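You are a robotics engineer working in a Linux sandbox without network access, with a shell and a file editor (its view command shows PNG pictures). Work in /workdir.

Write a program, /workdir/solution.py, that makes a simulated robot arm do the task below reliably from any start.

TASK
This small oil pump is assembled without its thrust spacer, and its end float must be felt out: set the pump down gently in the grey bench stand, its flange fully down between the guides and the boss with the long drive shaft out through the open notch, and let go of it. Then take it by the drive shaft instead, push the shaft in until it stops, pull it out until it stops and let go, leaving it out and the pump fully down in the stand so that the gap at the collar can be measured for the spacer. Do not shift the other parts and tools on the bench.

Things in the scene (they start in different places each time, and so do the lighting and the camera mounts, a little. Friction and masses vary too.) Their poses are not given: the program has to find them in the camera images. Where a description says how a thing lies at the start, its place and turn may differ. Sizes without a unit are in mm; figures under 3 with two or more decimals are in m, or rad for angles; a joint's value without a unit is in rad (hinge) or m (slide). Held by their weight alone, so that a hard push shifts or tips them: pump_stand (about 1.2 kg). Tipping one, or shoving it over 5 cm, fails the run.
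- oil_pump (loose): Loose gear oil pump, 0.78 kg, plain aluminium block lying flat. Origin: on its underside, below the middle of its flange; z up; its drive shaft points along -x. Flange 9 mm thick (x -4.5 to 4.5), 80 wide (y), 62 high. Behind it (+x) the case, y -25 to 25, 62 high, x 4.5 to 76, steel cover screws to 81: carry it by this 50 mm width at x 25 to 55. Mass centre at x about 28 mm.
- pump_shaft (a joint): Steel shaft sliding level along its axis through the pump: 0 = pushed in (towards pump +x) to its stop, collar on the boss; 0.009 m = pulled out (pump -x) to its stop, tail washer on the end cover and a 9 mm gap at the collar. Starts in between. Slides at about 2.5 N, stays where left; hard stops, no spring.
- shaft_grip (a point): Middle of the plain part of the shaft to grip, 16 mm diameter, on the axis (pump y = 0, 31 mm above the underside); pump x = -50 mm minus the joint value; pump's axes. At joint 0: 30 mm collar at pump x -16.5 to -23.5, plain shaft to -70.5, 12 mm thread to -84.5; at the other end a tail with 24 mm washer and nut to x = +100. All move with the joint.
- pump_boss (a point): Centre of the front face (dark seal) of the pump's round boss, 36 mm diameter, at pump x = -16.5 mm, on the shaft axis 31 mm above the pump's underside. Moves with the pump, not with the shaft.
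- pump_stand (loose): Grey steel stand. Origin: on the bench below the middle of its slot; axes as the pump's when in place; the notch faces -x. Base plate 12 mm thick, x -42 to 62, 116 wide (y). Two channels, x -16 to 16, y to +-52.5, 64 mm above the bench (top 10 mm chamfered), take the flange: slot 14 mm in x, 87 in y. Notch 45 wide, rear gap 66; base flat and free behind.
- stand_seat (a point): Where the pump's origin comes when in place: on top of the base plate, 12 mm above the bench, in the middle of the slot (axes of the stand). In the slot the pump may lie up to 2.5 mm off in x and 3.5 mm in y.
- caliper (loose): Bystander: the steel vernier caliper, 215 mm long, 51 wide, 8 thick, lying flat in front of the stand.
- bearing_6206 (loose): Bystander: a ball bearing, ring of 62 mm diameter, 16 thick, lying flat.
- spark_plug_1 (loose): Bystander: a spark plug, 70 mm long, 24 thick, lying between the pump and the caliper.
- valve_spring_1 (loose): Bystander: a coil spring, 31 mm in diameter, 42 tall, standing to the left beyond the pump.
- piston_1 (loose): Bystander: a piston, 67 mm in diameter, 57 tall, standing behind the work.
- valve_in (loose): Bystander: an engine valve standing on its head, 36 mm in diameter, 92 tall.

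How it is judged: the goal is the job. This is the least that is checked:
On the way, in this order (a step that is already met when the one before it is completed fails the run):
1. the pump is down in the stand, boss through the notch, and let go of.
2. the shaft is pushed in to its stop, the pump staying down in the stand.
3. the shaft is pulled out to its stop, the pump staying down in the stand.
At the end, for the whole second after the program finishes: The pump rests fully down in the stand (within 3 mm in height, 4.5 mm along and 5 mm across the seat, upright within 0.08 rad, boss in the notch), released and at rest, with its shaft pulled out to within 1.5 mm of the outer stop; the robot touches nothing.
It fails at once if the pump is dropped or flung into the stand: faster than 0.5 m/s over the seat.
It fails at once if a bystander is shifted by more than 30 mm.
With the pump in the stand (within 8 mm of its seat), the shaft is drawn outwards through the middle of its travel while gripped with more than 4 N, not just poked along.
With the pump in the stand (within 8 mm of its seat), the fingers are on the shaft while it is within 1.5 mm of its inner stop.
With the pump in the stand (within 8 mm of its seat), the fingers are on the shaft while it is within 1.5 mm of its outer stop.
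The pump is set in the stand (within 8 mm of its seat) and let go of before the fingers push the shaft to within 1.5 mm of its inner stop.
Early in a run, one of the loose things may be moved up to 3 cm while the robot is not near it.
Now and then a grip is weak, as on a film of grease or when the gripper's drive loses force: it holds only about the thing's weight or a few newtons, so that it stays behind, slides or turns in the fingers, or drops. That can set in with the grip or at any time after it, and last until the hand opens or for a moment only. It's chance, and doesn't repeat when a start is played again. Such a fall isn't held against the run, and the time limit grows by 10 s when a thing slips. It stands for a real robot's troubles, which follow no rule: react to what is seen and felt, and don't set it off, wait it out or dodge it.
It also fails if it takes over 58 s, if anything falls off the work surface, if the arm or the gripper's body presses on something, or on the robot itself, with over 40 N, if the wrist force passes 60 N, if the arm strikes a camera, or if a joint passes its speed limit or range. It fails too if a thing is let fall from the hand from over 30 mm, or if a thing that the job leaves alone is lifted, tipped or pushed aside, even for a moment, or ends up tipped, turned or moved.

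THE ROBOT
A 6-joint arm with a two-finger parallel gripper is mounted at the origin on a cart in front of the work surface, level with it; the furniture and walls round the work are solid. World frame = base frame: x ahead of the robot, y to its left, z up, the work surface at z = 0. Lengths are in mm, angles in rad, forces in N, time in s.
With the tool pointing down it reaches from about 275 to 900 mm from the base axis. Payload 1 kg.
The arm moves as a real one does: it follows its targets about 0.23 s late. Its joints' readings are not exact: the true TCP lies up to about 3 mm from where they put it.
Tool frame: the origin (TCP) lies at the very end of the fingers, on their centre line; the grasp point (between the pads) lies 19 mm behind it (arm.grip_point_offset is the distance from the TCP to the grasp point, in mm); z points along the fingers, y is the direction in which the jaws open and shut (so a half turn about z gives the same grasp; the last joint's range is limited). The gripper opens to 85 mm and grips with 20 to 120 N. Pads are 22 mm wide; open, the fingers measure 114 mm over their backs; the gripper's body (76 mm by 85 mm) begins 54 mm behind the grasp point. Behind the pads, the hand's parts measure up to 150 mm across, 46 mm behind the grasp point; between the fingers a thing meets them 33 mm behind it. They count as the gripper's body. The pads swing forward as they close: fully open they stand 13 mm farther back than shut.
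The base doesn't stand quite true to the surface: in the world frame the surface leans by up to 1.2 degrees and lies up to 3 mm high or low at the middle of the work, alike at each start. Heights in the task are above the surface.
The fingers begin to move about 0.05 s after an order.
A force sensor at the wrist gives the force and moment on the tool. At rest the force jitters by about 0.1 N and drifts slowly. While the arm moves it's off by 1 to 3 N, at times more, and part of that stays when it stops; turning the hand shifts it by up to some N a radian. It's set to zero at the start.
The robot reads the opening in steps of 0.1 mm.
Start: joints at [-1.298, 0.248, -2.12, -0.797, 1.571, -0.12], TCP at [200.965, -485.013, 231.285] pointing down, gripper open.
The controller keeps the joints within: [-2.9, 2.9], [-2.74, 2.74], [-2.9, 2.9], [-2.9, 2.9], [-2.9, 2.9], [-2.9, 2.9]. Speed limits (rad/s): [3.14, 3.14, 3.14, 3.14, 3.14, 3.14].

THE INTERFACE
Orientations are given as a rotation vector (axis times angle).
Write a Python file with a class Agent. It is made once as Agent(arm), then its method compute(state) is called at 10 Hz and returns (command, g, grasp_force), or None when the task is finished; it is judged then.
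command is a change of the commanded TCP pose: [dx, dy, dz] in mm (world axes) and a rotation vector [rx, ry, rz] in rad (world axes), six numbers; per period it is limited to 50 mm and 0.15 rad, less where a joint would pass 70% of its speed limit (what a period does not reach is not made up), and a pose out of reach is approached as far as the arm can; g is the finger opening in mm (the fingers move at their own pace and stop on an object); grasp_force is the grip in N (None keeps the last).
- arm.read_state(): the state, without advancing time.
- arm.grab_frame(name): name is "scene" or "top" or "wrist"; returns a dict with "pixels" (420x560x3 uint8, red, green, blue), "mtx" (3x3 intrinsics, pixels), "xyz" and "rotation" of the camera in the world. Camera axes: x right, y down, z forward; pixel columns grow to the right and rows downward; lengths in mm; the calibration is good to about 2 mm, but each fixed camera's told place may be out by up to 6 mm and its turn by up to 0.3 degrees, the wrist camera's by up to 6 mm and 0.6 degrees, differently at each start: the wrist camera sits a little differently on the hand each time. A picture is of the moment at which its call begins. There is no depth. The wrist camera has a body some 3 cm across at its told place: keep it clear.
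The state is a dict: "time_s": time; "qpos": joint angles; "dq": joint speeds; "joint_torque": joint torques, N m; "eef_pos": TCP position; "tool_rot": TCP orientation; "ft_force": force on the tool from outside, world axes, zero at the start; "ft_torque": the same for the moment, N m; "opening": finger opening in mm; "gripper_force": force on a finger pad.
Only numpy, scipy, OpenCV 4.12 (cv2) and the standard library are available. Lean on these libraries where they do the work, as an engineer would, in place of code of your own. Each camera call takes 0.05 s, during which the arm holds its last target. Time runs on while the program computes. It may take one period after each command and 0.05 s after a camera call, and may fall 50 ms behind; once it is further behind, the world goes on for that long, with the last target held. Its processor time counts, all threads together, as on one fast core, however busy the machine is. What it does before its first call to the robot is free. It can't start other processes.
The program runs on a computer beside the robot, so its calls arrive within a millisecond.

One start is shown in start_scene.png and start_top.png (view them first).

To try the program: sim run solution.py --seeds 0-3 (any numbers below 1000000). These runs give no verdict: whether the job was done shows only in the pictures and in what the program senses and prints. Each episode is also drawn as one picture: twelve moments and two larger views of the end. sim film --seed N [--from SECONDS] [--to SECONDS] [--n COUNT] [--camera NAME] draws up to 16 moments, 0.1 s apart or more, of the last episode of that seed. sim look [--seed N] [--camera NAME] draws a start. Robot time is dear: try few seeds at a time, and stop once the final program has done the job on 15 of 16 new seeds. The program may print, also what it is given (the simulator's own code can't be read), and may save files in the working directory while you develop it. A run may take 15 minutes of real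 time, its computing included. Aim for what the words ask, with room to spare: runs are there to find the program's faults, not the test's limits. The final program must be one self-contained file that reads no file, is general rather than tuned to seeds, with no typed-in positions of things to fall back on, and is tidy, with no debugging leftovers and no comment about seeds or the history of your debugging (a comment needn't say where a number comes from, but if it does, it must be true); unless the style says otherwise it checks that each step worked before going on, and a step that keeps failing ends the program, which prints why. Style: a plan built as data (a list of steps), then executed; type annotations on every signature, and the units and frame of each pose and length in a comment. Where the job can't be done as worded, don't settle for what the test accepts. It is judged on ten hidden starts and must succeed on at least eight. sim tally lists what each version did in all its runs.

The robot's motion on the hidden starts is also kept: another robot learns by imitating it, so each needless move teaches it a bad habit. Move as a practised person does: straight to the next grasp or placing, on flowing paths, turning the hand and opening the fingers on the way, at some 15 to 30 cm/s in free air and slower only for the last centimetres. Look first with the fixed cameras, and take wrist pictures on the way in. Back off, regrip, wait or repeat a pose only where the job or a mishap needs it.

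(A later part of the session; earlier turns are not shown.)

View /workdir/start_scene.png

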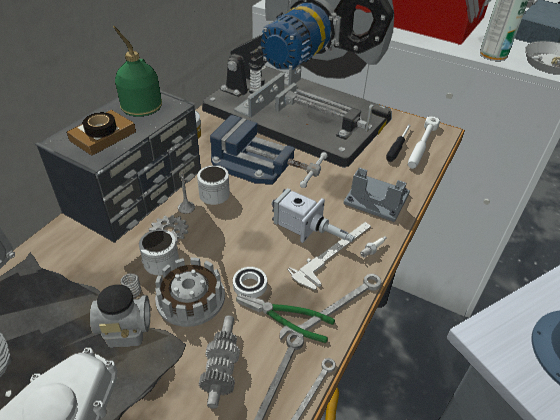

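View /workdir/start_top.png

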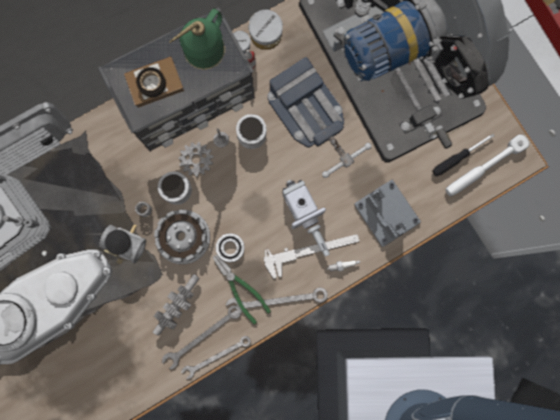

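```bash
cd /workdir; python show.py 2243 4.2 6.5;python show.py 2243 14 24 
```

```bash
cd /workdir; python show.py 2242 7.5 24 
```

View /tmp/a.png

```text
 4.34 [548.3 290.0  36.5] -119 e [  0.4   0.7 -17.0] F [0.5 1.0 0.7] My -0.03 o 66.0 g 0 
 4.44 [549.0 290.4  29.3] -119 e [ 0.6 -0.0 -9.8] F [-0.1  1.4  0.8] My -0.04 o 66.0 g 0 
 4.54 [548.5 290.1  23.0] -119 e [ 0.5  0.6 -3.5] F [ 0.6 -0.2 -0.6] My 0.01 o 66.0 g 0 
 4.64 [549.0 290.3  21.1] -119 e [ 0.5  0.1 -1.5] F [0.7 0.8 0.0] My -0.01 o 66.0 g 0 
 4.74 [549.3 290.5  20.6] -119 e [ 0.6 -0.3 -1.0] F [0.5 0.8 0.3] My -0.02 o 60.1 g 0 
 4.84 [549.8 290.6  20.9] -119 e [ 0.5 -0.8 -1.4] F [-1.3  1.1 -4.3] My -0.09 o 49.2 g 78 
 4.94 [549.9 290.6  20.8] -119 e [ 0.5 -0.9  6.7] F [-0.8 -1.0  3.3] My 0.29 o 49.2 g 79 
 5.04 [549.9 290.6  20.8] -119 e [ 0.5 -0.8 36.7] F [-0.4 -1.5  5.5] My 0.42 o 49.2 g 79 24ms
       [('stand', 29, 34), ('pump', 163, 180)] 0 pump [ -30.4    0.4   22.0 -179.9   -0.4   -0.0] stand [475.1 155.9   0.1   0.1  -0.0 -70.1] tr 3.5 rel [-121.6  138.9  -13.5    0.2    0.5  -48.5]
 5.19 [548.5 290.0  21.0] -119 e [ 0.4  0.8 56.5] F [ 0.4  1.8 -4.8] My -0.31 o 49.2 g 78 
 5.29 [543.3 288.0  26.8] -119 e [0.0 0.0 0.0] F [  0.3  -2.4 -13.8] My 0.28 o 49.2 g 77 
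 5.39 [546.9 289.5  48.8] -119 e [  0.2  -3.9 -14.0] F [-0.0  0.5 -9.1] My 0.11 o 49.2 g 77 
 5.49 [552.9 292.3  58.2] -119 e [  0.7 -10.5  -7.4] F [-0.3  5.6 -0.8] My -0.65 o 49.2 g 78 
 5.59 [540.7 286.7  37.3] -119 e [-0.4  2.9 33.5] F [  1.1   0.1 -14.4] My 0.27 o 49.2 g 77 
 5.69 [536.9 285.6  34.2] -119 e [-0.0  6.9 55.6] F [  0.6  -1.7 -12.1] My 0.17 o 49.2 g 77 
 5.79 [543.0 287.5  50.4] -119 e [-0.4  0.5 53.0] F [ 1.6  1.0 -8.4] My 0.08 o 49.2 g 77 
 5.89 [543.9 288.4  68.2] -119 e [ 0.2 -0.6 43.3] F [ 0.2  0.1 -8.4] My 0.00 o 49.2 g 77 
 5.99 [544.0 288.3  85.0] -119 e [-0.1  3.2 28.5] F [ 0.8  0.5 -7.4] My -0.01 o 49.2 g 77 
 6.09 [543.2 288.0  98.1] -119 e [-0.1  3.9  9.3] F [ 0.4  0.4 -7.9] My 0.03 o 49.2 g 77 
 6.19 [543.6 288.4 106.0] -119 e [ 0.1  3.5 -6.6] F [ 0.5 -0.4 -8.5] My 0.03 o 49.2 g 77 
 6.29 [546.3 289.1 109.4] -119 e [ -0.2   0.6 -17.9] F [ 0.6  1.3 -8.3] My -0.07 o 49.2 g 77 
 6.39 [546.2 289.5 107.3] -119 e [  0.2   0.6 -23.9] F [-0.2  0.8 -7.6] My -0.06 o 49.2 g 77 
 6.49 [545.9 288.9  99.8] -119 e [ -0.3   1.1 -24.4] F [ 1.3  0.5 -9.5] My 0.08 o 49.2 g 77 
14.09 [486.1 125.3  66.1]  -70 e [ -0.1  -0.2 -17.4] F [ 0.1 -0.3 -8.7] My 0.04 o 49.2 g 77 
14.19 [486.1 125.3  60.6]  -70 e [ -0.1  -0.2 -17.4] F [-0.4  0.4 -8.5] My 0.02 o 49.2 g 77 
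14.29 [485.8 125.3  55.1]  -70 e [ -0.1   0.0 -17.3] F [ 0.4  0.6 -9.2] My 0.05 o 49.2 g 77 
14.39 [485.4 125.2  49.4]  -70 e [  0.1   0.4 -13.5] F [ 0.5  0.4 -8.9] My 0.03 o 49.2 g 77 
14.49 [484.9 125.2  43.7]  -70 e [ 0.2  1.0 -8.6] F [ 0.2  0.3 -8.8] My 0.03 o 49.2 g 77 
14.59 [484.0 125.0  38.8]  -70 e [ 0.4  1.9 -4.5] F [ 0.1 -0.2 -9.6] My 0.03 o 49.2 g 77 
14.69 [484.8 125.1  36.7]  -70 e [ 0.2  1.0 -3.2] F [ 0.4  0.2 -8.9] My 0.05 o 49.2 g 77 
14.79 [485.7 125.3  35.7]  -70 e [ 0.0  0.2 -3.0] F [ 0.5 -0.1 -8.6] My 0.05 o 49.2 g 77 
14.89 [485.7 125.3  34.7]  -70 e [ 0.0  0.2 -2.8] F [ 0.3 -0.2 -8.5] My 0.03 o 49.2 g 77 
14.99 [485.8 125.3  33.8]  -70 e [-0.0  0.0 -2.7] F [ 0.0  0.1 -8.3] My 0.02 o 49.2 g 77 
15.09 [485.9 125.3  33.0]  -70 e [-0.0 -0.0 -2.7] F [-0.2 -0.1 -8.5] My 0.03 o 49.2 g 77 
15.19 [486.2 125.3  32.5]  -70 e [-0.1 -0.3 -3.0] F [-0.2 -0.8 -7.1] My 0.01 o 49.2 g 77 
15.29 [487.0 125.5  32.4]  -70 e [-0.2 -1.1  0.0] F [-0.1 -1.6 -3.4] My -0.01 o 49.2 g 77 
15.39 [487.8 125.6  32.2]  -70 e [-0.4 -2.0  8.2] F [ 0.1 -0.0 -0.6] My -0.01 o 55.1 g 0 
15.49 [488.0 125.7  32.3]  -70 e [-0.4 -2.2 37.8] F [-0.0 -0.4 -0.4] My -0.01 o 65.9 g 0 23ms
       [('stand', 81, 88), ('pump', 118, 135)] 1 pump [476.8 154.8   9.7   0.3   0.7 -69.9] stand [475.2 154.2  -1.6  -0.0   0.0 -69.9] tr 3.3 rel [ 0.0  1.7 -0.8  0.3  0.7 -0.0]
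15.64 [488.3 125.8  36.6]  -70 e [-0.4 -2.5 46.1] F [ 0.3  0.4 -0.2] My -0.02 o 66.0 g 0 
15.74 [486.7 125.5  46.6]  -70 e [-8.2 -0.7 43.2] F [-0.2 -0.7 -2.3] My -0.02 o 66.0 g 0 
15.84 [489.2 125.7  65.5]  -70 e [-38.8  -2.5  25.4] F [1.5 0.5 0.2] My 0.01 o 66.0 g 0 26ms
       [('stand', 108, 110), ('pump', 115, 131)] 1 pump [477.1 154.9   9.7   0.4   0.6 -70.0] stand [475.3 154.2  -1.8  -0.0   0.0 -69.9] tr 3.3 rel [-0.0  1.9 -0.5  0.4  0.6 -0.1]
15.99 [488.4 128.1  83.8]  -70 e [-56.1  -2.1   7.1] F [ 1.0 -0.2  0.6] My 0.03 o 66.0 g 0 
16.09 [483.6 138.7  88.1]  -70 e [-58.9  -0.9   2.8] F [1.4 0.4 1.0] My 0.06 o 60.1 g 0 
16.19 [476.7 156.9  89.9]  -70 e [-51.1   0.1  -1.5] F [ 0.6  0.2 -0.8] My 0.01 o 45.3 g 0 24ms
       [('stand', 142, 149), ('pump', 164, 178)] 1 pump [477.5 155.0   9.5   0.5   0.5 -70.1] stand [475.3 154.2  -1.8   0.0  -0.0 -69.9] tr 3.3 rel [ 0.0  2.4 -0.6  0.5  0.6 -0.3]
16.34 [467.5 180.9  90.5]  -70 e [-25.3   0.5 -11.9] F [-0.3 -0.2  0.4] My -0.03 o 32.1 g 0 
16.44 [463.0 191.5  90.3]  -70 e [-13.8   1.0 -22.7] F [ 0.3  0.3 -0.2] My -0.02 o 32.1 g 0 
16.54 [460.0 199.1  86.8]  -70 e [ -5.7   1.2 -35.7] F [-0.0  0.4 -0.0] My -0.02 o 32.1 g 0 29ms
       [('stand', 179, 185), ('pump', 132, 132)] 1 pump [477.4 155.1   9.5   0.5   0.5 -70.1] stand [475.3 154.4  -1.7   0.0   0.0 -69.9] tr 3.3 rel [ 0.1  2.3 -0.7  0.5  0.5 -0.2]
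16.69 [458.8 203.0  74.3]  -70 e [ -1.6   1.0 -34.2] F [ 0.2 -0.2 -0.3] My -0.00 o 32.1 g 0 
16.79 [459.8 204.3  65.6]  -70 e [ -0.8  -0.3 -34.2] F [-0.0 -0.6  1.6] My -0.01 o 32.1 g 0 
16.89 [459.1 204.4  53.2]  -70 e [ -0.5   0.3 -24.4] F [ 0.3  0.2 -0.1] My -0.01 o 32.1 g 0 23ms
       [('stand', 189, 191), ('pump', 134, 135)] 1 pump [477.4 155.1   9.5   0.6   0.4 -70.1] stand [475.2 154.4  -1.8   0.0   0.1 -70.0] tr 3.3 rel [ 0.1  2.3 -0.7  0.5  0.4 -0.2]
17.04 [458.6 204.3  37.9]  -70 e [-0.4  0.8 -9.0] F [ 0.3  0.2 -0.3] My 0.01 o 32.1 g 0 
17.14 [459.0 204.6  33.1]  -70 e [-0.2  0.3 -4.2] F [0.8 0.1 0.5] My -0.00 o 32.1 g 0 
17.24 [459.1 204.8  30.6]  -70 e [-0.1  0.1 -1.7] F [ 0.2  0.6 -0.3] My -0.01 o 32.1 g 0 
17.34 [459.4 205.0  29.8]  -70 e [-0.0 -0.2 -1.0] F [0.0 0.3 0.1] My -0.02 o 26.0 g 0 
17.44 [459.4 205.1  29.6]  -70 e [ 0.0 -0.2 -0.7] F [-0.1 -1.4  1.9] My -0.02 o 14.8 g 26 
17.54 [459.4 205.1  29.5]  -70 e [ 1.3 -0.3 -0.5] F [-0.1 -2.5  3.7] My -0.03 o 14.8 g 27 
17.64 [459.4 205.1  29.5]  -70 e [ 2.5 -0.5 -0.3] F [-0.2 -2.8  4.6] My -0.04 o 14.8 g 27 
17.74 [459.4 205.2  29.4]  -70 e [ 3.7 -0.6 -0.0] F [-0.2 -2.7  4.6] My -0.05 o 14.8 g 27 
17.84 [459.4 205.2  29.4]  -70 e [ 4.9 -0.8  0.2] F [-0.3 -2.8  4.7] My -0.05 o 14.8 g 27 
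17.94 [459.6 205.1  29.5]  -70 e [ 6.0 -1.1  0.3] F [-1.5 -2.4  5.0] My -0.33 o 14.8 g 27 
18.04 [460.1 204.5  29.6]  -70 e [ 5.6 -1.4  0.4] F [-2.5 -0.7  4.2] My -0.47 o 14.8 g 27 
18.14 [460.9 202.9  29.6]  -70 e [ 4.3 -1.6  0.5] F [-2.2 -0.6  3.9] My -0.46 o 14.8 g 26 
18.24 [461.5 201.2  29.6]  -70 e [ 2.9 -1.6  0.7] F [-2.5 -0.2  3.6] My -0.48 o 14.8 g 26 
18.34 [461.5 200.2  29.6]  -70 e [ 2.3 -1.3  0.9] F [-3.0  0.5  4.7] My -0.55 o 14.8 g 26 
18.44 [461.4 200.0  29.6]  -70 e [ 2.5 -1.0  0.9] F [-4.1  3.0  1.3] My -0.79 o 14.8 g 26 
18.54 [461.0 198.8  29.6]  -70 e [ 2.0 -0.1  0.8] F [-3.4  2.6 -0.5] My -0.74 o 14.8 g 26 
18.64 [460.8 197.9  29.7]  -70 e [-1.2  0.4  0.7] F [-3.5  2.1 -2.0] My -0.69 o 14.8 g 26 
18.74 [460.8 197.3  29.7]  -70 e [-2.9  0.7  0.5] F [-3.4  1.6 -3.0] My -0.71 o 14.8 g 26 
18.84 [460.7 197.2  29.8]  -70 e [-4.2  0.8  0.3] F [-3.1  1.7 -3.2] My -0.66 o 14.8 g 26 
18.94 [460.7 197.2  29.8]  -70 e [-5.4  0.9  0.2] F [-2.9  2.0 -3.3] My -0.63 o 14.8 g 26 
19.04 [460.6 197.1  29.9]  -70 e [-6.6  1.1  0.0] F [-0.5  1.4 -3.0] My -0.17 o 14.8 g 26 
19.14 [460.0 197.7  29.7]  -70 e [-7.0  1.5  0.1] F [ 1.2  0.6 -2.9] My 0.14 o 14.8 g 26 
19.24 [459.2 199.3  29.6]  -70 e [-6.5  1.6  0.1] F [ 1.6  0.2 -2.2] My 0.23 o 14.8 g 26 
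19.34 [458.7 201.5  29.7]  -70 e [-4.7  1.3 -0.1] F [ 1.8 -0.6 -3.3] My 0.29 o 14.8 g 26 
19.44 [458.4 202.8  29.7]  -70 e [-3.8  1.2 -0.2] F [ 3.2 -1.6 -2.6] My 0.47 o 14.8 g 26 
19.54 [458.2 204.4  29.8]  -70 e [-2.6  0.7 -0.5] F [ 3.2 -1.2 -3.5] My 0.48 o 14.8 g 26 
19.64 [458.1 205.5  29.9]  -70 e [-2.0  0.3 -0.7] F [ 2.8 -1.0 -3.6] My 0.46 o 14.8 g 26 
19.74 [458.0 206.2  30.0]  -70 e [-1.7  0.1 -0.9] F [ 3.1 -1.0 -3.3] My 0.46 o 14.8 g 26 
19.84 [457.9 206.7  29.8]  -70 e [-1.5 -0.0 -0.8] F [ 3.0 -1.0 -2.8] My 0.48 o 14.8 g 26 
19.94 [457.8 207.2  29.6]  -70 e [-1.5 -0.2 -0.7] F [ 3.3 -1.9 -0.2] My 0.49 o 14.8 g 26 
20.04 [457.8 207.6  29.6]  -70 e [-1.4 -0.4 -0.6] F [ 3.1 -2.6  1.6] My 0.49 o 14.8 g 26 
20.14 [457.8 208.1  29.6]  -70 e [-1.4 -0.7 -0.5] F [ 2.9 -2.8  2.3] My 0.48 o 14.8 g 26 
20.24 [457.7 208.5  29.6]  -70 e [-1.4 -0.9 -0.3] F [ 2.8 -2.9  2.9] My 0.50 o 14.8 g 26 
20.34 [457.6 208.9  29.5]  -70 e [-1.3 -1.0 -0.2] F [ 3.0 -2.9  3.2] My 0.49 o 14.8 g 26 
20.44 [457.4 209.3  29.6]  -70 e [-1.3 -1.2 -0.1] F [ 2.9 -2.8  3.0] My 0.50 o 14.8 g 26 
20.54 [457.3 209.7  29.6]  -70 e [-1.3 -1.3  0.1] F [ 3.0 -2.3  2.9] My 0.50 o 14.8 g 26 
20.64 [457.1 210.0  29.6]  -70 e [-1.3 -1.4  0.2] F [ 3.2 -2.2  2.4] My 0.50 o 14.8 g 26 
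20.74 [457.0 210.4  29.6]  -70 e [-1.3 -1.5  0.2] F [ 3.3 -2.0  2.3] My 0.51 o 14.8 g 26 
20.84 [456.9 210.5  29.6]  -70 e [-1.6 -1.4  0.3] F [ 3.7 -0.6  1.7] My 0.61 o 14.8 g 26 
20.94 [456.6 210.6  29.6]  -70 e [-1.8 -1.2  0.4] F [4.3 0.1 2.1] My 0.73 o 14.8 g 26 
21.04 [456.3 210.6  29.6]  -70 e [-0.0 -1.0  0.4] F [5.1 0.5 2.3] My 0.86 o 14.8 g 26 
21.14 [454.5 213.3  29.0]  -70 e [ 3.1 -0.1  9.0] F [0.5 0.5 0.7] My -0.00 o 20.8 g 0 
21.24 [454.0 212.9  29.0]  -70 e [ 2.9  0.4 39.0] F [1.5 1.2 0.6] My 0.09 o 31.9 g 0 26ms
       [('stand', 187, 191), ('pump', 104, 105)] 1 pump [477.4 155.1   9.6   0.7   0.3 -69.8] stand [474.7 151.7  -2.0   0.1   0.1 -69.7] tr 9.3 rel [-2.3  3.7 -0.4  0.7  0.2 -0.1]
21.39 [454.8 212.7  34.3]  -70 e [ 2.4 -0.2 53.6] F [0.3 1.6 0.6] My 0.01 o 32.1 g 0 
21.49 [453.2 212.0  44.0]  -70 e [ 2.3  1.5 63.9] F [ 0.1 -0.8 -1.5] My 0.02 o 32.1 g 0 
21.59 [455.2 212.8  64.5]  -70 e [ 2.3 -0.6 65.4] F [ 0.4 -0.0  0.5] My 0.02 o 32.1 g 0 28ms
       [('stand', 147, 150), ('pump', 119, 119)] 1 pump [477.3 155.4   9.7   0.5   0.3 -69.7] stand [474.7 151.8  -2.0   0.1   0.0 -69.7] tr 9.0 rel [-2.5  3.7 -0.3  0.4  0.2  0.0]
21.74 [454.7 212.7  93.2]  -70 e [ 2.5 -0.1 43.9] F [0.6 0.4 1.3] My 0.00 o 37.9 g 0 
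21.84 [452.0 211.8 107.0]  -70 e [ 2.5  2.7 31.1] F [ 0.5  0.4 -0.7] My 0.00 o 52.6 g 0 
21.94 [453.3 212.2 123.0]  -70 e [ 2.5  1.4 15.1] F [1.1 0.6 1.2] My 0.03 o 67.1 g 0 25ms
       [('stand', 141, 144), ('pump', 118, 118)] 1 pump [477.3 155.3   9.7   0.4   0.3 -69.7] stand [474.7 151.8  -1.9   0.0   0.1 -69.7] tr 9.0 rel [-2.4  3.7 -0.5  0.4  0.3  0.0]
22.09 [453.0 211.9 133.9]  -70 e [2.3 1.7 4.2] F [0.1 0.5 0.1] My -0.01 o 84.8 g 0 
22.19 [453.5 211.3 136.0]  -70 e [1.6 1.4 2.2] F [0.1 0.3 0.0] My 0.00 o 84.9 g 0 33ms
       [('stand', 134, 137), ('pump', 109, 112)] 2 pump [477.3 155.3   9.5   0.4   0.4 -69.7] stand [474.7 151.8  -1.8   0.0   0.1 -69.8] tr 9.1 rel [-2.4  3.7 -0.7  0.3  0.3  0.1]
```

```text
 7.55 [488.8   8.7  60.4]  -82 e [ -0.5  -0.1 -17.4] F [ 0.2 -0.4 -7.5] My 0.02 o 49.3 g 78 
 7.65 [488.5   8.7  54.8]  -82 e [ -0.5   0.2 -17.3] F [-0.1  0.2 -7.3] My 0.04 o 49.3 g 78 
 7.75 [488.1   8.8  49.1]  -82 e [ -0.4   0.6 -15.5] F [ 0.3  0.0 -7.4] My 0.03 o 49.3 g 78 
 7.85 [487.5   8.9  43.4]  -82 e [ -0.2   1.1 -10.6] F [ 0.1  0.3 -7.6] My 0.02 o 49.3 g 78 
 7.95 [487.0   8.9  38.1]  -82 e [-0.0  1.7 -6.0] F [-0.6 -0.8 -8.0] My 0.02 o 49.3 g 78 
 8.05 [487.7   8.8  35.0]  -82 e [-0.3  1.0 -3.8] F [ 0.4 -0.5 -8.0] My 0.03 o 49.3 g 78 
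 8.15 [488.3   8.8  33.6]  -82 e [-0.3  0.4 -3.1] F [ 0.3  0.4 -7.8] My 0.05 o 49.3 g 78 
 8.25 [488.5   9.0  32.5]  -82 e [-0.1  0.1 -2.9] F [ 0.4 -0.0 -7.7] My 0.03 o 49.3 g 78 
 8.35 [488.6   9.1  31.6]  -82 e [-0.1 -0.0 -2.8] F [ 0.5  0.1 -7.8] My 0.02 o 49.3 g 78 
 8.45 [488.6   9.1  30.8]  -82 e [-0.1 -0.0 -2.7] F [ 0.4 -0.3 -7.7] My 0.03 o 49.3 g 78 
 8.55 [488.9   9.2  30.2]  -82 e [-0.0 -0.3 -2.9] F [ 0.2 -0.5 -6.3] My -0.04 o 49.3 g 78 
 8.65 [489.7   9.2  30.0]  -82 e [-0.1 -1.1 -0.0] F [ 0.0 -1.1 -2.8] My -0.12 o 49.3 g 78 
 8.75 [490.4   9.1  29.7]  -82 e [-0.3 -1.8  8.3] F [-0.3 -0.4 -0.2] My -0.04 o 55.1 g 0 
 8.85 [490.5   9.1  29.8]  -82 e [-0.3 -2.0 38.2] F [-0.1 -0.5  0.1] My -0.04 o 65.9 g 0 26ms
       [('stand', 74, 78), ('pump', 104, 119)] 2 pump [485.3  39.4   9.6  -0.2   0.6 -81.7] stand [483.8  40.1  -2.1  -0.2  -0.0 -81.6] tr 6.0 rel [ 0.9  1.4 -0.3 -0.1  0.6 -0.0]
 9.00 [490.9   9.1  34.2]  -82 e [-0.4 -2.5 47.2] F [0.2 0.6 0.3] My -0.02 o 66.0 g 0 
 9.10 [489.5   9.2  44.3]  -82 e [-8.1 -0.9 44.9] F [ 0.9 -1.1 -2.0] My -0.03 o 66.0 g 0 
 9.20 [491.9   8.8  63.3]  -82 e [-38.8  -2.5  27.6] F [1.8 0.3 1.6] My 0.01 o 66.0 g 0 49ms
       [('stand', 95, 113), ('pump', 89, 119)] 2 pump [485.8  39.7   9.5   0.0   0.4 -81.9] stand [483.8  40.2  -1.4  -0.2  -0.1 -81.6] tr 6.0 rel [ 0.8  1.8 -1.1  0.2  0.5 -0.3]
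 9.35 [491.5  13.2  82.6]  -82 e [-54.9  -2.2   8.4] F [ 0.0 -0.2  0.4] My 0.02 o 66.0 g 0 
 9.45 [489.1  24.4  87.6]  -82 e [-58.5  -1.1   3.4] F [0.6 0.2 0.7] My 0.05 o 60.1 g 0 
 9.55 [486.1  43.5  89.8]  -82 e [-51.9  -0.4   0.2] F [ 0.8  0.1 -0.2] My -0.01 o 45.3 g 0 60ms
       [('stand', 124, 136), ('pump', 115, 169)] 2 pump [485.8  39.7   9.5   0.0   0.5 -81.9] stand [483.3  42.3  -1.5  -0.2  -0.1 -81.4] tr 6.0 rel [ 2.9  2.0 -1.1  0.3  0.6 -0.4]
 9.70 [482.5  69.5  90.9]  -82 e [-26.2  -0.7  -9.8] F [-0.1 -0.0 -0.3] My -0.07 o 32.1 g 0 
 9.80 [480.4  81.1  90.7]  -82 e [-14.2  -0.3 -19.9] F [ 0.6 -0.7 -0.0] My -0.04 o 32.1 g 0 
 9.90 [479.1  89.5  88.9]  -82 e [ -5.9  -0.3 -34.6] F [ 0.1 -0.7  1.4] My -0.04 o 32.1 g 0 27ms
       [('stand', 179, 184), ('pump', 144, 144)] 2 pump [485.7  39.8   9.1   0.0   0.3 -81.9] stand [483.5  40.6  -1.6  -0.2  -0.2 -81.6] tr 6.0 rel [ 1.2  2.0 -1.3  0.2  0.5 -0.3]
10.05 [478.2  93.6  77.6]  -82 e [ -1.7  -0.0 -34.3] F [ 0.4 -0.4  0.1] My -0.02 o 32.1 g 0 
10.15 [479.0  94.5  69.0]  -82 e [ -1.0  -0.9 -36.1] F [-0.2  1.1  1.6] My -0.01 o 32.1 g 0 
10.25 [477.7  94.7  56.5]  -82 e [ -0.1   0.5 -28.4] F [0.2 0.3 0.1] My -0.01 o 32.1 g 0 24ms
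       [('stand', 210, 214), ('pump', 157, 161)] 2 pump [486.0  39.4   8.9   0.1   0.2 -81.9] stand [484.0  39.8  -2.4  -0.2  -0.2 -81.7] tr 6.0 rel [ 0.8  1.9 -0.7  0.3  0.5 -0.3]
10.40 [475.5  94.6  39.7]  -82 e [  0.2   2.6 -11.5] F [ 0.3 -0.2 -0.6] My -0.01 o 32.1 g 0 
10.50 [476.4  94.7  33.9]  -82 e [ 0.2  1.7 -5.7] F [-0.1  0.6 -0.0] My -0.01 o 32.1 g 0 
10.60 [477.1  94.8  30.3]  -82 e [ 0.2  1.0 -2.2] F [ 0.3 -0.0 -0.2] My -0.02 o 32.1 g 0 
10.70 [477.7  94.8  29.2]  -82 e [ 0.1  0.3 -1.0] F [ 0.3 -0.0  0.2] My -0.02 o 26.0 g 0 
10.80 [478.1  94.9  28.9]  -82 e [ 0.1  0.0 -0.8] F [ 0.2 -1.6  2.4] My -0.05 o 14.9 g 27 
10.90 [478.2  94.9  28.9]  -82 e [ 1.3 -0.2 -0.6] F [ 0.1 -2.1  3.6] My -0.05 o 14.9 g 27 
11.00 [478.3  95.0  28.8]  -82 e [ 2.6 -0.4 -0.3] F [-0.0 -2.3  4.6] My -0.08 o 14.9 g 27 
11.10 [478.3  95.0  28.7]  -82 e [ 3.8 -0.5 -0.0] F [-0.1 -2.5  4.8] My -0.10 o 14.9 g 27 
11.20 [478.3  95.0  28.7]  -82 e [ 4.9 -0.6  0.1] F [-0.1 -2.2  4.6] My -0.09 o 14.9 g 27 
11.30 [478.6  94.7  28.8]  -82 e [ 5.9 -0.9  0.3] F [-1.6 -1.6  5.1] My -0.37 o 14.9 g 27 
11.40 [479.1  93.4  28.9]  -82 e [ 4.9 -1.2  0.3] F [-2.0 -0.3  3.8] My -0.47 o 14.9 g 27 
11.50 [479.4  91.6  28.9]  -82 e [ 3.5 -1.3  0.5] F [-2.3 -0.5  4.2] My -0.48 o 14.9 g 27 
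11.60 [479.7  90.1  28.9]  -82 e [ 2.3 -1.3  0.7] F [-2.4 -0.5  4.0] My -0.48 o 14.9 g 27 
11.70 [479.8  89.1  28.9]  -82 e [ 1.7 -1.3  0.8] F [-2.4  0.1  4.0] My -0.48 o 14.9 g 27 
11.80 [479.8  88.5  29.0]  -82 e [ 1.5 -1.1  0.8] F [-2.4  2.3  1.0] My -0.50 o 14.8 g 26 
11.90 [479.1  87.9  29.0]  -82 e [ 1.5 -0.3  0.8] F [-2.4  1.7 -0.5] My -0.50 o 14.8 g 26 
12.00 [478.6  87.5  29.0]  -82 e [1.5 0.4 0.7] F [-2.7  1.8 -1.1] My -0.54 o 14.8 g 26 
12.10 [478.3  87.1  29.0]  -82 e [1.6 0.7 0.6] F [-3.0  1.3 -1.7] My -0.58 o 14.8 g 26 
12.20 [478.3  86.8  29.1]  -82 e [1.7 0.8 0.5] F [-3.2  1.1 -2.2] My -0.66 o 14.8 g 26 
12.30 [478.3  86.4  29.1]  -82 e [1.7 1.0 0.4] F [-3.3  0.6 -2.5] My -0.67 o 14.8 g 26 
12.40 [478.3  85.9  29.1]  -82 e [1.5 1.0 0.3] F [-3.1  0.6 -2.3] My -0.67 o 14.8 g 26 
12.50 [478.4  85.5  29.1]  -82 e [1.5 1.0 0.2] F [-3.3  0.2 -2.2] My -0.70 o 14.8 g 26 
12.60 [478.5  85.0  29.1]  -82 e [1.4 1.0 0.1] F [-3.2  0.3 -2.2] My -0.69 o 14.8 g 26 
12.70 [478.5  84.6  29.1]  -82 e [1.5 1.0 0.0] F [-3.2  0.2 -2.4] My -0.70 o 14.8 g 26 
12.80 [478.6  84.1  29.1]  -82 e [ 1.4  1.0 -0.1] F [-3.3  0.1 -2.4] My -0.70 o 14.8 g 26 
12.90 [478.6  83.7  29.1]  -82 e [-1.2  1.0 -0.1] F [-3.5 -0.0 -2.2] My -0.70 o 14.8 g 26 
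13.00 [478.7  83.3  29.0]  -82 e [-2.8  1.0 -0.2] F [-3.5 -0.1 -2.3] My -0.69 o 14.8 g 26 
13.10 [478.8  83.2  29.0]  -82 e [-4.2  1.0 -0.3] F [-3.3 -0.4 -2.1] My -0.64 o 14.8 g 26 
13.20 [478.9  83.0  29.1]  -82 e [-5.5  0.8 -0.5] F [-2.8 -0.7 -3.1] My -0.56 o 14.8 g 26 
13.30 [479.4  83.1  29.3]  -82 e [-6.7  0.3 -0.8] F [-0.2 -0.9 -3.0] My -0.12 o 14.8 g 26 
13.40 [479.7  84.1  29.2]  -82 e [-7.0 -0.2 -0.9] F [ 0.9 -0.2 -3.4] My 0.09 o 14.8 g 26 
13.50 [479.5  86.1  29.0]  -82 e [-6.1 -0.2 -0.7] F [ 1.3 -0.2 -2.3] My 0.13 o 14.8 g 26 
13.60 [479.4  88.1  29.0]  -82 e [-4.5 -0.5 -0.8] F [ 0.7 -0.3 -2.3] My 0.21 o 14.8 g 26 
13.70 [479.3  89.1  28.9]  -82 e [-4.0 -0.6 -0.8] F [ 2.9 -1.5  0.1] My 0.45 o 14.9 g 26 
13.80 [479.1  90.7  28.9]  -82 e [-2.8 -0.6 -0.7] F [ 2.6 -2.0  1.8] My 0.46 o 14.9 g 26 
13.90 [478.9  91.7  28.9]  -82 e [-2.1 -0.8 -0.6] F [ 2.6 -2.1  3.0] My 0.46 o 14.9 g 27 
14.00 [478.9  92.4  28.9]  -82 e [-1.8 -0.9 -0.4] F [ 2.7 -2.3  3.9] My 0.47 o 14.9 g 27 
14.10 [478.8  93.0  28.9]  -82 e [-1.6 -1.0 -0.2] F [ 2.6 -2.6  4.3] My 0.48 o 14.9 g 27 
14.20 [478.7  93.5  28.9]  -82 e [-1.5 -1.1 -0.1] F [ 2.8 -2.2  4.2] My 0.48 o 14.9 g 27 
14.30 [478.6  94.0  28.9]  -82 e [-1.4 -1.1  0.1] F [ 2.5 -2.1  4.1] My 0.48 o 14.9 g 27 
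14.40 [478.6  94.4  28.9]  -82 e [-1.4 -1.2  0.3] F [ 2.7 -2.1  4.0] My 0.48 o 14.9 g 27 
14.50 [478.5  94.8  28.9]  -82 e [-1.4 -1.3  0.4] F [ 2.8 -1.9  3.9] My 0.48 o 14.9 g 27 
14.60 [478.5  95.2  28.9]  -82 e [-1.4 -1.4  0.5] F [ 2.8 -1.6  3.7] My 0.48 o 14.9 g 27 
14.70 [478.4  95.6  28.9]  -82 e [-1.4 -1.4  0.7] F [ 2.5 -1.3  4.4] My 0.49 o 14.9 g 27 
14.80 [478.3  96.1  28.9]  -82 e [-1.3 -1.3  0.7] F [2.6 1.2 2.0] My 0.49 o 14.8 g 26 
14.90 [477.6  96.5  29.0]  -82 e [-1.2 -0.7  0.7] F [2.2 1.9 0.4] My 0.48 o 14.8 g 26 
15.00 [476.9  96.8  29.0]  -82 e [-1.2  0.1  0.7] F [ 2.7  1.5 -0.8] My 0.47 o 14.8 g 26 
15.10 [476.4  97.2  29.0]  -82 e [-1.1  0.5  0.6] F [ 2.5  1.5 -1.4] My 0.47 o 14.8 g 26 
15.20 [476.3  97.2  29.0]  -82 e [-1.5  0.8  0.5] F [ 3.5  1.4 -2.5] My 0.63 o 14.8 g 26 
15.30 [476.1  97.7  29.0]  -82 e [-1.4  0.9  0.4] F [ 3.3  0.9 -2.4] My 0.59 o 14.8 g 26 
15.40 [476.0  98.0  29.0]  -82 e [-1.5  1.0  0.3] F [ 3.6  0.8 -2.5] My 0.63 o 14.8 g 26 
15.50 [475.9  98.5  29.0]  -82 e [-1.4  1.1  0.2] F [ 3.4  0.4 -2.3] My 0.63 o 14.8 g 26 
15.60 [475.8  98.8  29.0]  -82 e [0.0 0.0 0.0] F [ 3.3  0.5 -2.3] My 0.63 o 14.8 g 26 
15.70 [475.7  99.3  29.0]  -82 e [ 0.5  0.0 -0.0] F [ 3.5  0.5 -2.1] My 0.63 o 14.8 g 26 
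15.80 [475.7 101.2  29.2]  -82 e [ 2.4 -0.3  7.8] F [ 0.0 -0.1  0.7] My -0.03 o 20.8 g 0 
15.90 [475.6 100.8  29.1]  -82 e [ 2.1 -0.2 37.9] F [ 1.2 -0.5 -0.0] My 0.05 o 31.9 g 0 26ms
       [('stand', 184, 193), ('pump', 91, 102)] 2 pump [485.1  40.4   9.3   0.5  -0.4 -81.5] stand [483.2  38.1  -2.0  -0.2  -0.2 -81.6] tr -0.0 rel [-2.0  2.2 -0.6  0.6 -0.2  0.1]
16.05 [477.3 100.7  34.3]  -82 e [ 1.8 -2.0 52.7] F [-0.4  0.9  0.8] My -0.01 o 32.1 g 0 
16.15 [474.9 100.2  43.4]  -82 e [ 1.7  0.5 63.6] F [ 0.3 -0.4 -1.8] My 0.01 o 32.1 g 0 
16.25 [477.0 100.4  63.9]  -82 e [ 1.5 -1.7 65.1] F [ 1.4  0.9 -0.4] My 0.02 o 32.1 g 0 25ms
       [('stand', 154, 184), ('pump', 103, 113)] 2 pump [485.2  40.2   9.5   0.4  -0.3 -81.5] stand [483.3  38.2  -1.4  -0.2  -0.2 -81.6] tr 0.3 rel [-1.7  2.2 -1.1  0.5 -0.1  0.1]
16.40 [476.6 100.5  92.7]  -82 e [ 1.7 -1.2 43.6] F [-0.7  0.9  1.0] My -0.02 o 37.9 g 0 
16.50 [473.6 100.2 106.6]  -82 e [ 1.8  1.8 30.9] F [ 0.3 -1.3 -0.5] My -0.01 o 52.6 g 0 
16.60 [474.9 100.3 122.6]  -82 e [ 1.6  0.6 14.9] F [ 0.2 -0.0  1.0] My 0.01 o 67.1 g 0 23ms
       [('stand', 155, 162), ('pump', 83, 91)] 2 pump [485.0  40.1   9.5   0.4  -0.2 -81.4] stand [483.2  38.0  -1.2  -0.1  -0.2 -81.5] tr 0.5 rel [-1.8  2.1 -1.3  0.5 -0.1  0.1]
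16.75 [474.4 100.2 133.7]  -82 e [1.6 1.2 3.8] F [-0.1 -0.6  0.4] My -0.02 o 84.8 g 0 
16.85 [474.4 100.0 135.6]  -82 e [ 8.8  1.2 -6.1] F [-0.2 -0.2  0.2] My -0.01 o 84.9 g 0 23ms
       [('stand', 145, 150), ('pump', 82, 91)] 2 pump [484.7  40.1   9.4   0.3  -0.2 -81.4] stand [483.0  37.8  -1.3  -0.1  -0.2 -81.6] tr 0.5 rel [-2.0  2.0 -1.3  0.4 -0.0  0.1]
17.00 [474.9  99.8 136.6]  -82 e [  9.8   0.9 -37.0] F [-0.4 -0.1 -0.0] My -0.03 o 79.5 g 0 
17.10 [475.8  97.4 135.9]  -82 e [  7.2   0.3 -56.4] F [ 0.2 -1.4  0.6] My -0.03 o 65.8 g 0 
17.20 [480.9  94.0 126.9]  -82 e [  3.1  -4.4 -77.3] F [0.8 0.1 2.1] My 0.02 o 51.1 g 0 25ms
       [('stand', 147, 153), ('pump', 85, 93)] 2 pump [484.6  40.1   9.2   0.2  -0.1 -81.4] stand [483.0  37.5  -1.8  -0.1  -0.1 -81.6] tr 0.6 rel [-2.2  1.9 -1.0  0.3  0.0  0.2]
17.35 [478.8  91.1  96.0]  -81 e [  0.6  -1.9 -58.4] F [ 0.4 -0.3 -0.7] My -0.00 o 32.1 g 0 
17.45 [481.2  90.9  79.2]  -81 e [  0.0  -4.3 -49.5] F [0.8 0.0 1.8] My 0.00 o 32.1 g 0 
17.55 [479.4  90.5  58.1]  -81 e [ -1.0  -2.3 -30.5] F [ 0.0  0.4 -0.8] My -0.02 o 32.1 g 0 26ms
       [('stand', 203, 208), ('pump', 114, 122)] 2 pump [484.6  40.8   8.6   0.3   0.1 -81.4] stand [483.1  38.1  -3.0  -0.1  -0.1 -81.5] tr 0.9 rel [-2.4  1.8 -0.5  0.4  0.2  0.1]
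17.70 [477.5  90.2  38.1]  -81 e [ -1.0  -0.5 -10.5] F [ 0.8 -0.1 -0.5] My -0.01 o 32.1 g 0 
17.80 [477.6  90.3  32.7]  -81 e [-0.9 -0.5 -5.0] F [0.0 0.4 0.9] My -0.02 o 32.1 g 0 
17.90 [477.4  90.3  29.9]  -81 e [-0.9 -0.4 -2.3] F [ 0.2 -0.4  0.7] My -0.00 o 32.1 g 0 
18.00 [477.5  90.2  29.0]  -81 e [-0.9 -0.5 -1.3] F [ 0.4 -0.1  0.1] My -0.00 o 26.0 g 0 
18.10 [477.5  90.1  28.7]  -82 e [-1.1 -0.5 -1.0] F [ 0.5 -1.7  2.6] My 0.02 o 14.9 g 26 
18.20 [477.6  90.1  28.6]  -82 e [-2.3 -0.7 -0.8] F [ 0.3 -2.3  4.2] My -0.01 o 14.9 g 27 
18.30 [477.6  90.2  28.5]  -82 e [-3.4 -0.8 -0.5] F [ 0.2 -2.4  5.2] My 0.01 o 14.9 g 27 
18.40 [477.6  90.2  28.4]  -82 e [-4.6 -0.9 -0.3] F [ 1.5 -2.1  5.1] My 0.24 o 14.9 g 27 
18.50 [477.6  90.2  28.4]  -82 e [-5.8 -0.9 -0.1] F [ 3.4 -1.4  4.0] My 0.60 o 14.9 g 27 
18.60 [477.6  90.4  28.4]  -82 e [-6.8 -0.9 -0.0] F [ 5.8 -0.9  3.1] My 1.03 o 14.9 g 26 
18.70 [477.3  92.5  28.5]  -81 e [-5.1 -1.0  0.0] F [ 4.3 -0.3  3.0] My 0.78 o 14.9 g 26 
18.80 [477.1  93.9  28.5]  -81 e [-4.1 -1.0  0.1] F [ 5.0 -0.3  3.2] My 0.93 o 14.9 g 26 
18.90 [476.8  95.9  28.5]  -81 e [-2.5 -1.0  0.3] F [ 4.3 -0.2  3.8] My 0.81 o 14.9 g 26 
19.00 [476.7  96.5  28.5]  -81 e [-2.2 -1.0  0.3] F [ 4.9 -0.4  3.4] My 0.92 o 14.9 g 26 
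19.10 [476.6  97.3  28.5]  -81 e [-1.9 -1.0  0.5] F [ 4.8 -0.2  4.5] My 0.92 o 14.9 g 27 
19.20 [476.4  97.8  28.5]  -81 e [-1.7 -0.8  0.7] F [4.9 0.6 4.0] My 0.94 o 14.9 g 26 
19.30 [476.1  98.6  28.6]  -81 e [ 0.0 -0.6  0.5] F [4.3 1.0 3.2] My 0.84 o 14.9 g 26 
19.40 [474.5 101.3  28.0]  -81 e [3.0 0.5 9.1] F [-0.6 -0.5  0.2] My -0.05 o 20.8 g 0 
19.50 [474.0 101.0  28.0]  -81 e [ 2.8  1.0 39.1] F [0.7 0.2 0.1] My 0.06 o 31.9 g 0 42ms
       [('stand', 199, 214), ('pump', 55, 67)] 2 pump [485.0  41.5   8.9   0.6   0.5 -81.5] stand [482.2  46.8  -2.0  -0.1  -0.1 -81.0] tr 10.8 rel [ 5.7  2.0 -1.1  0.7  0.6 -0.5]
19.65 [474.6 100.5  33.1]  -81 e [ 2.2  0.4 54.1] F [0.5 0.7 0.2] My -0.01 o 32.1 g 0 
19.75 [473.3 100.2  43.0]  -81 e [ 2.1  1.7 64.2] F [ 0.2  0.1 -2.3] My 0.00 o 32.1 g 0 
19.85 [475.3 100.4  63.2]  -81 e [ 2.1 -0.2 65.6] F [ 0.5 -0.3 -1.2] My 0.01 o 32.1 g 0 45ms
       [('stand', 180, 204), ('pump', 50, 69)] 2 pump [485.2  41.9   8.9   0.7   0.5 -81.5] stand [482.1  46.9  -1.2  -0.1  -0.2 -81.0] tr 11.3 rel [ 5.5  2.2 -1.9  0.8  0.6 -0.5]
20.00 [474.8 100.5  92.0]  -81 e [ 2.2  0.3 43.9] F [-0.5  0.3  0.9] My -0.02 o 37.9 g 0 
20.10 [472.0 100.2 105.9]  -81 e [ 2.3  3.2 31.1] F [ 0.5 -0.9 -1.7] My -0.01 o 52.6 g 0 
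20.20 [473.2 100.3 121.7]  -81 e [ 2.2  1.9 15.3] F [0.3 0.9 1.5] My 0.00 o 67.1 g 0 46ms
       [('stand', 151, 157), ('pump', 50, 75)] 2 pump [485.2  41.9   8.9   0.7   0.5 -81.5] stand [482.0  46.8  -1.1  -0.1  -0.2 -81.0] tr 11.3 rel [ 5.4  2.4 -2.1  0.8  0.6 -0.5]
20.35 [472.9 100.1 132.6]  -81 e [2.0 2.3 4.4] F [ 0.1 -0.3  0.6] My -0.02 o 84.8 g 0 
20.45 [473.5  99.9 134.8]  -81 e [0.0 0.0 0.0] F [ 0.4 -0.1 -0.0] My -0.02 o 84.9 g 0 42ms
       [('stand', 144, 148), ('pump', 54, 91)] 2 pump [485.2  41.9   8.9   0.7   0.5 -81.5] stand [481.9  46.7  -1.2  -0.1  -0.2 -81.0] tr 11.3 rel [ 5.3  2.6 -1.9  0.8  0.6 -0.4]
20.60 [474.2  99.3 135.8]  -81 e [17.3 -0.1 -1.1] F [ 0.4 -0.3  0.1] My -0.02 o 84.9 g 0 40ms
       [('stand', 145, 150), ('pump', 55, 77)] 2 pump [485.3  43.1   0.5  -0.0   0.0 -81.1] stand [481.8  46.6  -1.4  -0.1  -0.1 -81.1] tr 11.5 rel [  4.0   2.9 -10.2   0.1   0.2  -0.0]
20.75 [474.3  99.2 135.8]  -81 e [53.1  1.1 -1.2] F [ 0.1 -0.3 -0.0] My -0.01 o 84.9 g 0 
20.85 [475.9  94.7 136.4]  -81 e [65.4  0.7 -9.9] F [-0.5 -0.1  0.3] My -0.10 o 84.9 g 0 
20.95 [479.3  77.3 136.5]  -81 e [ 62.4   0.2 -27.4] F [-0.5 -0.7  0.4] My -0.04 o 84.9 g 0 62ms
       [('stand', 131, 142), ('pump', 96, 135)] 2 pump [484.8  44.8   4.5   0.0  -0.0 -81.0] stand [481.9  44.6  -1.0  -0.1  -0.1 -80.8] tr 12.5 rel [ 0.3  2.8 -6.5  0.2  0.1 -0.2]
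21.10 [483.6  45.9 131.2]  -81 e [ 32.6   1.0 -36.2] F [ 0.9 -0.5 -0.5] My 0.08 o 79.5 g 0 
21.20 [487.2  31.8 124.7]  -81 e [ 17.7  -0.3 -40.3] F [0.4 1.3 1.7] My 0.04 o 66.7 g 0 
21.30 [489.4  21.5 112.4]  -81 e [  7.1  -0.9 -44.5] F [0.7 0.9 0.4] My 0.01 o 66.0 g 0 43ms
       [('stand', 112, 118), ('pump', 70, 136)] 2 pump [484.8  44.8   4.5   0.0  -0.0 -81.0] stand [481.8  45.2  -1.4  -0.1  -0.2 -80.8] tr 12.6 rel [ 0.9  2.8 -6.1  0.2  0.2 -0.2]
21.45 [490.6  15.2  94.5]  -81 e [  0.8  -1.1 -37.6] F [ 0.7 -0.3  0.0] My 0.00 o 66.0 g 0 
21.55 [492.1  14.1  85.1]  -81 e [ -0.6  -2.4 -39.1] F [ 0.3 -0.1  1.0] My 0.00 o 66.0 g 0 
21.65 [491.7  13.7  72.4]  -81 e [ -1.0  -1.8 -43.0] F [-0.5 -0.3 -0.3] My -0.02 o 66.0 g 0 42ms
       [('stand', 106, 120), ('pump', 24, 78)] 2 pump [484.8  44.8   4.5   0.0  -0.0 -81.0] stand [481.7  46.0  -2.1  -0.2  -0.2 -80.8] tr 12.6 rel [ 1.6  2.8 -5.4  0.2  0.2 -0.1]
21.80 [490.9  13.6  55.3]  -81 e [ -0.9  -1.1 -29.8] F [ 0.6 -1.0 -0.3] My -0.00 o 66.0 g 0 
21.90 [491.1  13.6  45.7]  -81 e [ -0.9  -1.3 -20.2] F [-0.9  0.4  1.0] My 0.01 o 66.0 g 0 
22.00 [488.8  13.8  34.3]  -81 e [-0.3  0.8 -8.8] F [-0.4 -1.0 -0.3] My -0.03 o 66.0 g 0 
22.10 [489.4  13.8  29.2]  -81 e [-0.4  0.3 -3.6] F [ 0.3 -0.3 -0.1] My -0.02 o 66.0 g 0 
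22.20 [489.7  13.7  27.3]  -81 e [-0.6 -0.0 -1.7] F [ 0.3 -0.1  0.6] My 0.00 o 66.0 g 0 
22.30 [489.9  13.7  26.6]  -81 e [-0.6 -0.2 -1.1] F [-0.1 -0.0 -0.2] My -0.01 o 60.1 g 0 
22.40 [490.2  13.4  26.6]  -81 e [-1.0 -0.5 -1.0] F [ 1.0  1.5 -3.3] My 0.17 o 49.2 g 79 
22.50 [490.4  13.4  26.5]  -81 e [-1.7 -2.7  6.3] F [ 0.1 -1.4  4.9] My 0.05 o 49.2 g 80 
22.60 [490.4  13.4  26.5]  -81 e [-2.2 -2.5  7.4] F [ 0.1 -1.9  5.8] My 0.03 o 49.3 g 80 24ms
       [('stand', 74, 80), ('pump', 32, 84)] 2 pump [-32.0   0.7  22.0 179.9  -0.1  -0.0] stand [481.8  46.6  -2.2  -0.2  -0.2 -80.9] tr 12.6 rel [ 2.2  2.6 -5.3  0.2  0.2 -0.1]
22.75 [488.3  13.1  26.9]  -81 e [0.0 0.0 0.0] F [ 2.0 -0.5 -8.8] My 0.40 o 49.2 g 79 
22.85 [486.8  13.4  29.3]  -81 e [ 0.5  1.4 -2.3] F [ 1.9 -0.2 -8.0] My 0.38 o 49.2 g 79 
22.95 [488.6  14.4  31.1]  -81 e [ 1.2 -0.5  3.9] F [0.1 0.4 0.1] My -0.02 o 55.1 g 0 
23.05 [488.8  14.2  30.4]  -81 e [ 1.0 -0.9 34.5] F [ 0.6 -0.9  0.0] My 0.04 o 65.9 g 0 43ms
       [('stand', 72, 76), ('pump', 42, 86)] 2 pump [481.0  44.9   7.3  -0.4   0.0 -81.0] stand [481.4  47.2  -2.3  -0.2  -0.1 -80.6] tr 12.6 rel [ 2.2 -0.8 -2.4 -0.2  0.1 -0.4]
23.20 [488.9  14.3  31.8]  -81 e [ 1.1 -1.0 53.1] F [ 0.6 -0.4 -0.3] My -0.00 o 66.0 g 0 
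23.30 [488.0  14.3  41.1]  -81 e [ 1.3 -0.2 63.8] F [ 0.0 -0.2 -1.6] My 0.00 o 66.0 g 0 
23.40 [490.1  14.2  61.3]  -81 e [ 0.9 -2.2 66.6] F [ 0.0  0.5 -0.3] My -0.00 o 66.0 g 0 54ms
       [('stand', 114, 118), ('pump', 24, 59)] 2 pump [481.0  44.9   7.2  -0.4   0.0 -81.0] stand [481.7  47.2   0.3  -0.2  -0.1 -80.6] tr 12.6 rel [ 2.2 -1.1 -5.0 -0.2  0.2 -0.4]
23.55 [490.1  14.3  90.3]  -81 e [ 1.0 -2.1 45.6] F [-0.3  1.0  0.8] My -0.01 o 71.8 g 0 
23.65 [486.8  14.6 104.3]  -81 e [ 1.7  1.0 33.4] F [-1.1 -1.6 -0.8] My -0.02 o 84.3 g 0 
23.75 [488.2  14.4 121.0]  -81 e [ 1.3 -0.2 16.7] F [-0.3  0.7  0.9] My 0.01 o 84.9 g 0 24ms
       [('stand', 112, 121), ('pump', 120, 139)] 2 pump [482.1  49.3   9.4  -0.2  -0.2 -80.8] stand [481.6  46.9  -0.0  -0.2  -0.1 -80.6] tr 10.6 rel [-2.2  0.9 -2.6  0.0 -0.1 -0.2]
23.90 [487.5  14.5 133.0]  -81 e [1.4 0.5 4.7] F [ 0.1 -0.2  0.6] My -0.02 o 84.9 g 0 
24.00 [487.4  14.2 135.4]  -81 e [-6.8  0.7  2.3] F [-0.2 -0.2 -0.0] My -0.02 o 84.9 g 0 24ms
       [('stand', 116, 124), ('pump', 120, 129)] 2 pump [482.1  49.3   9.2  -0.0  -0.0 -80.7] stand [481.4  46.7  -0.4  -0.2  -0.0 -80.6] tr 10.5 rel [-2.5  1.1 -2.4  0.1 -0.0 -0.2]
```

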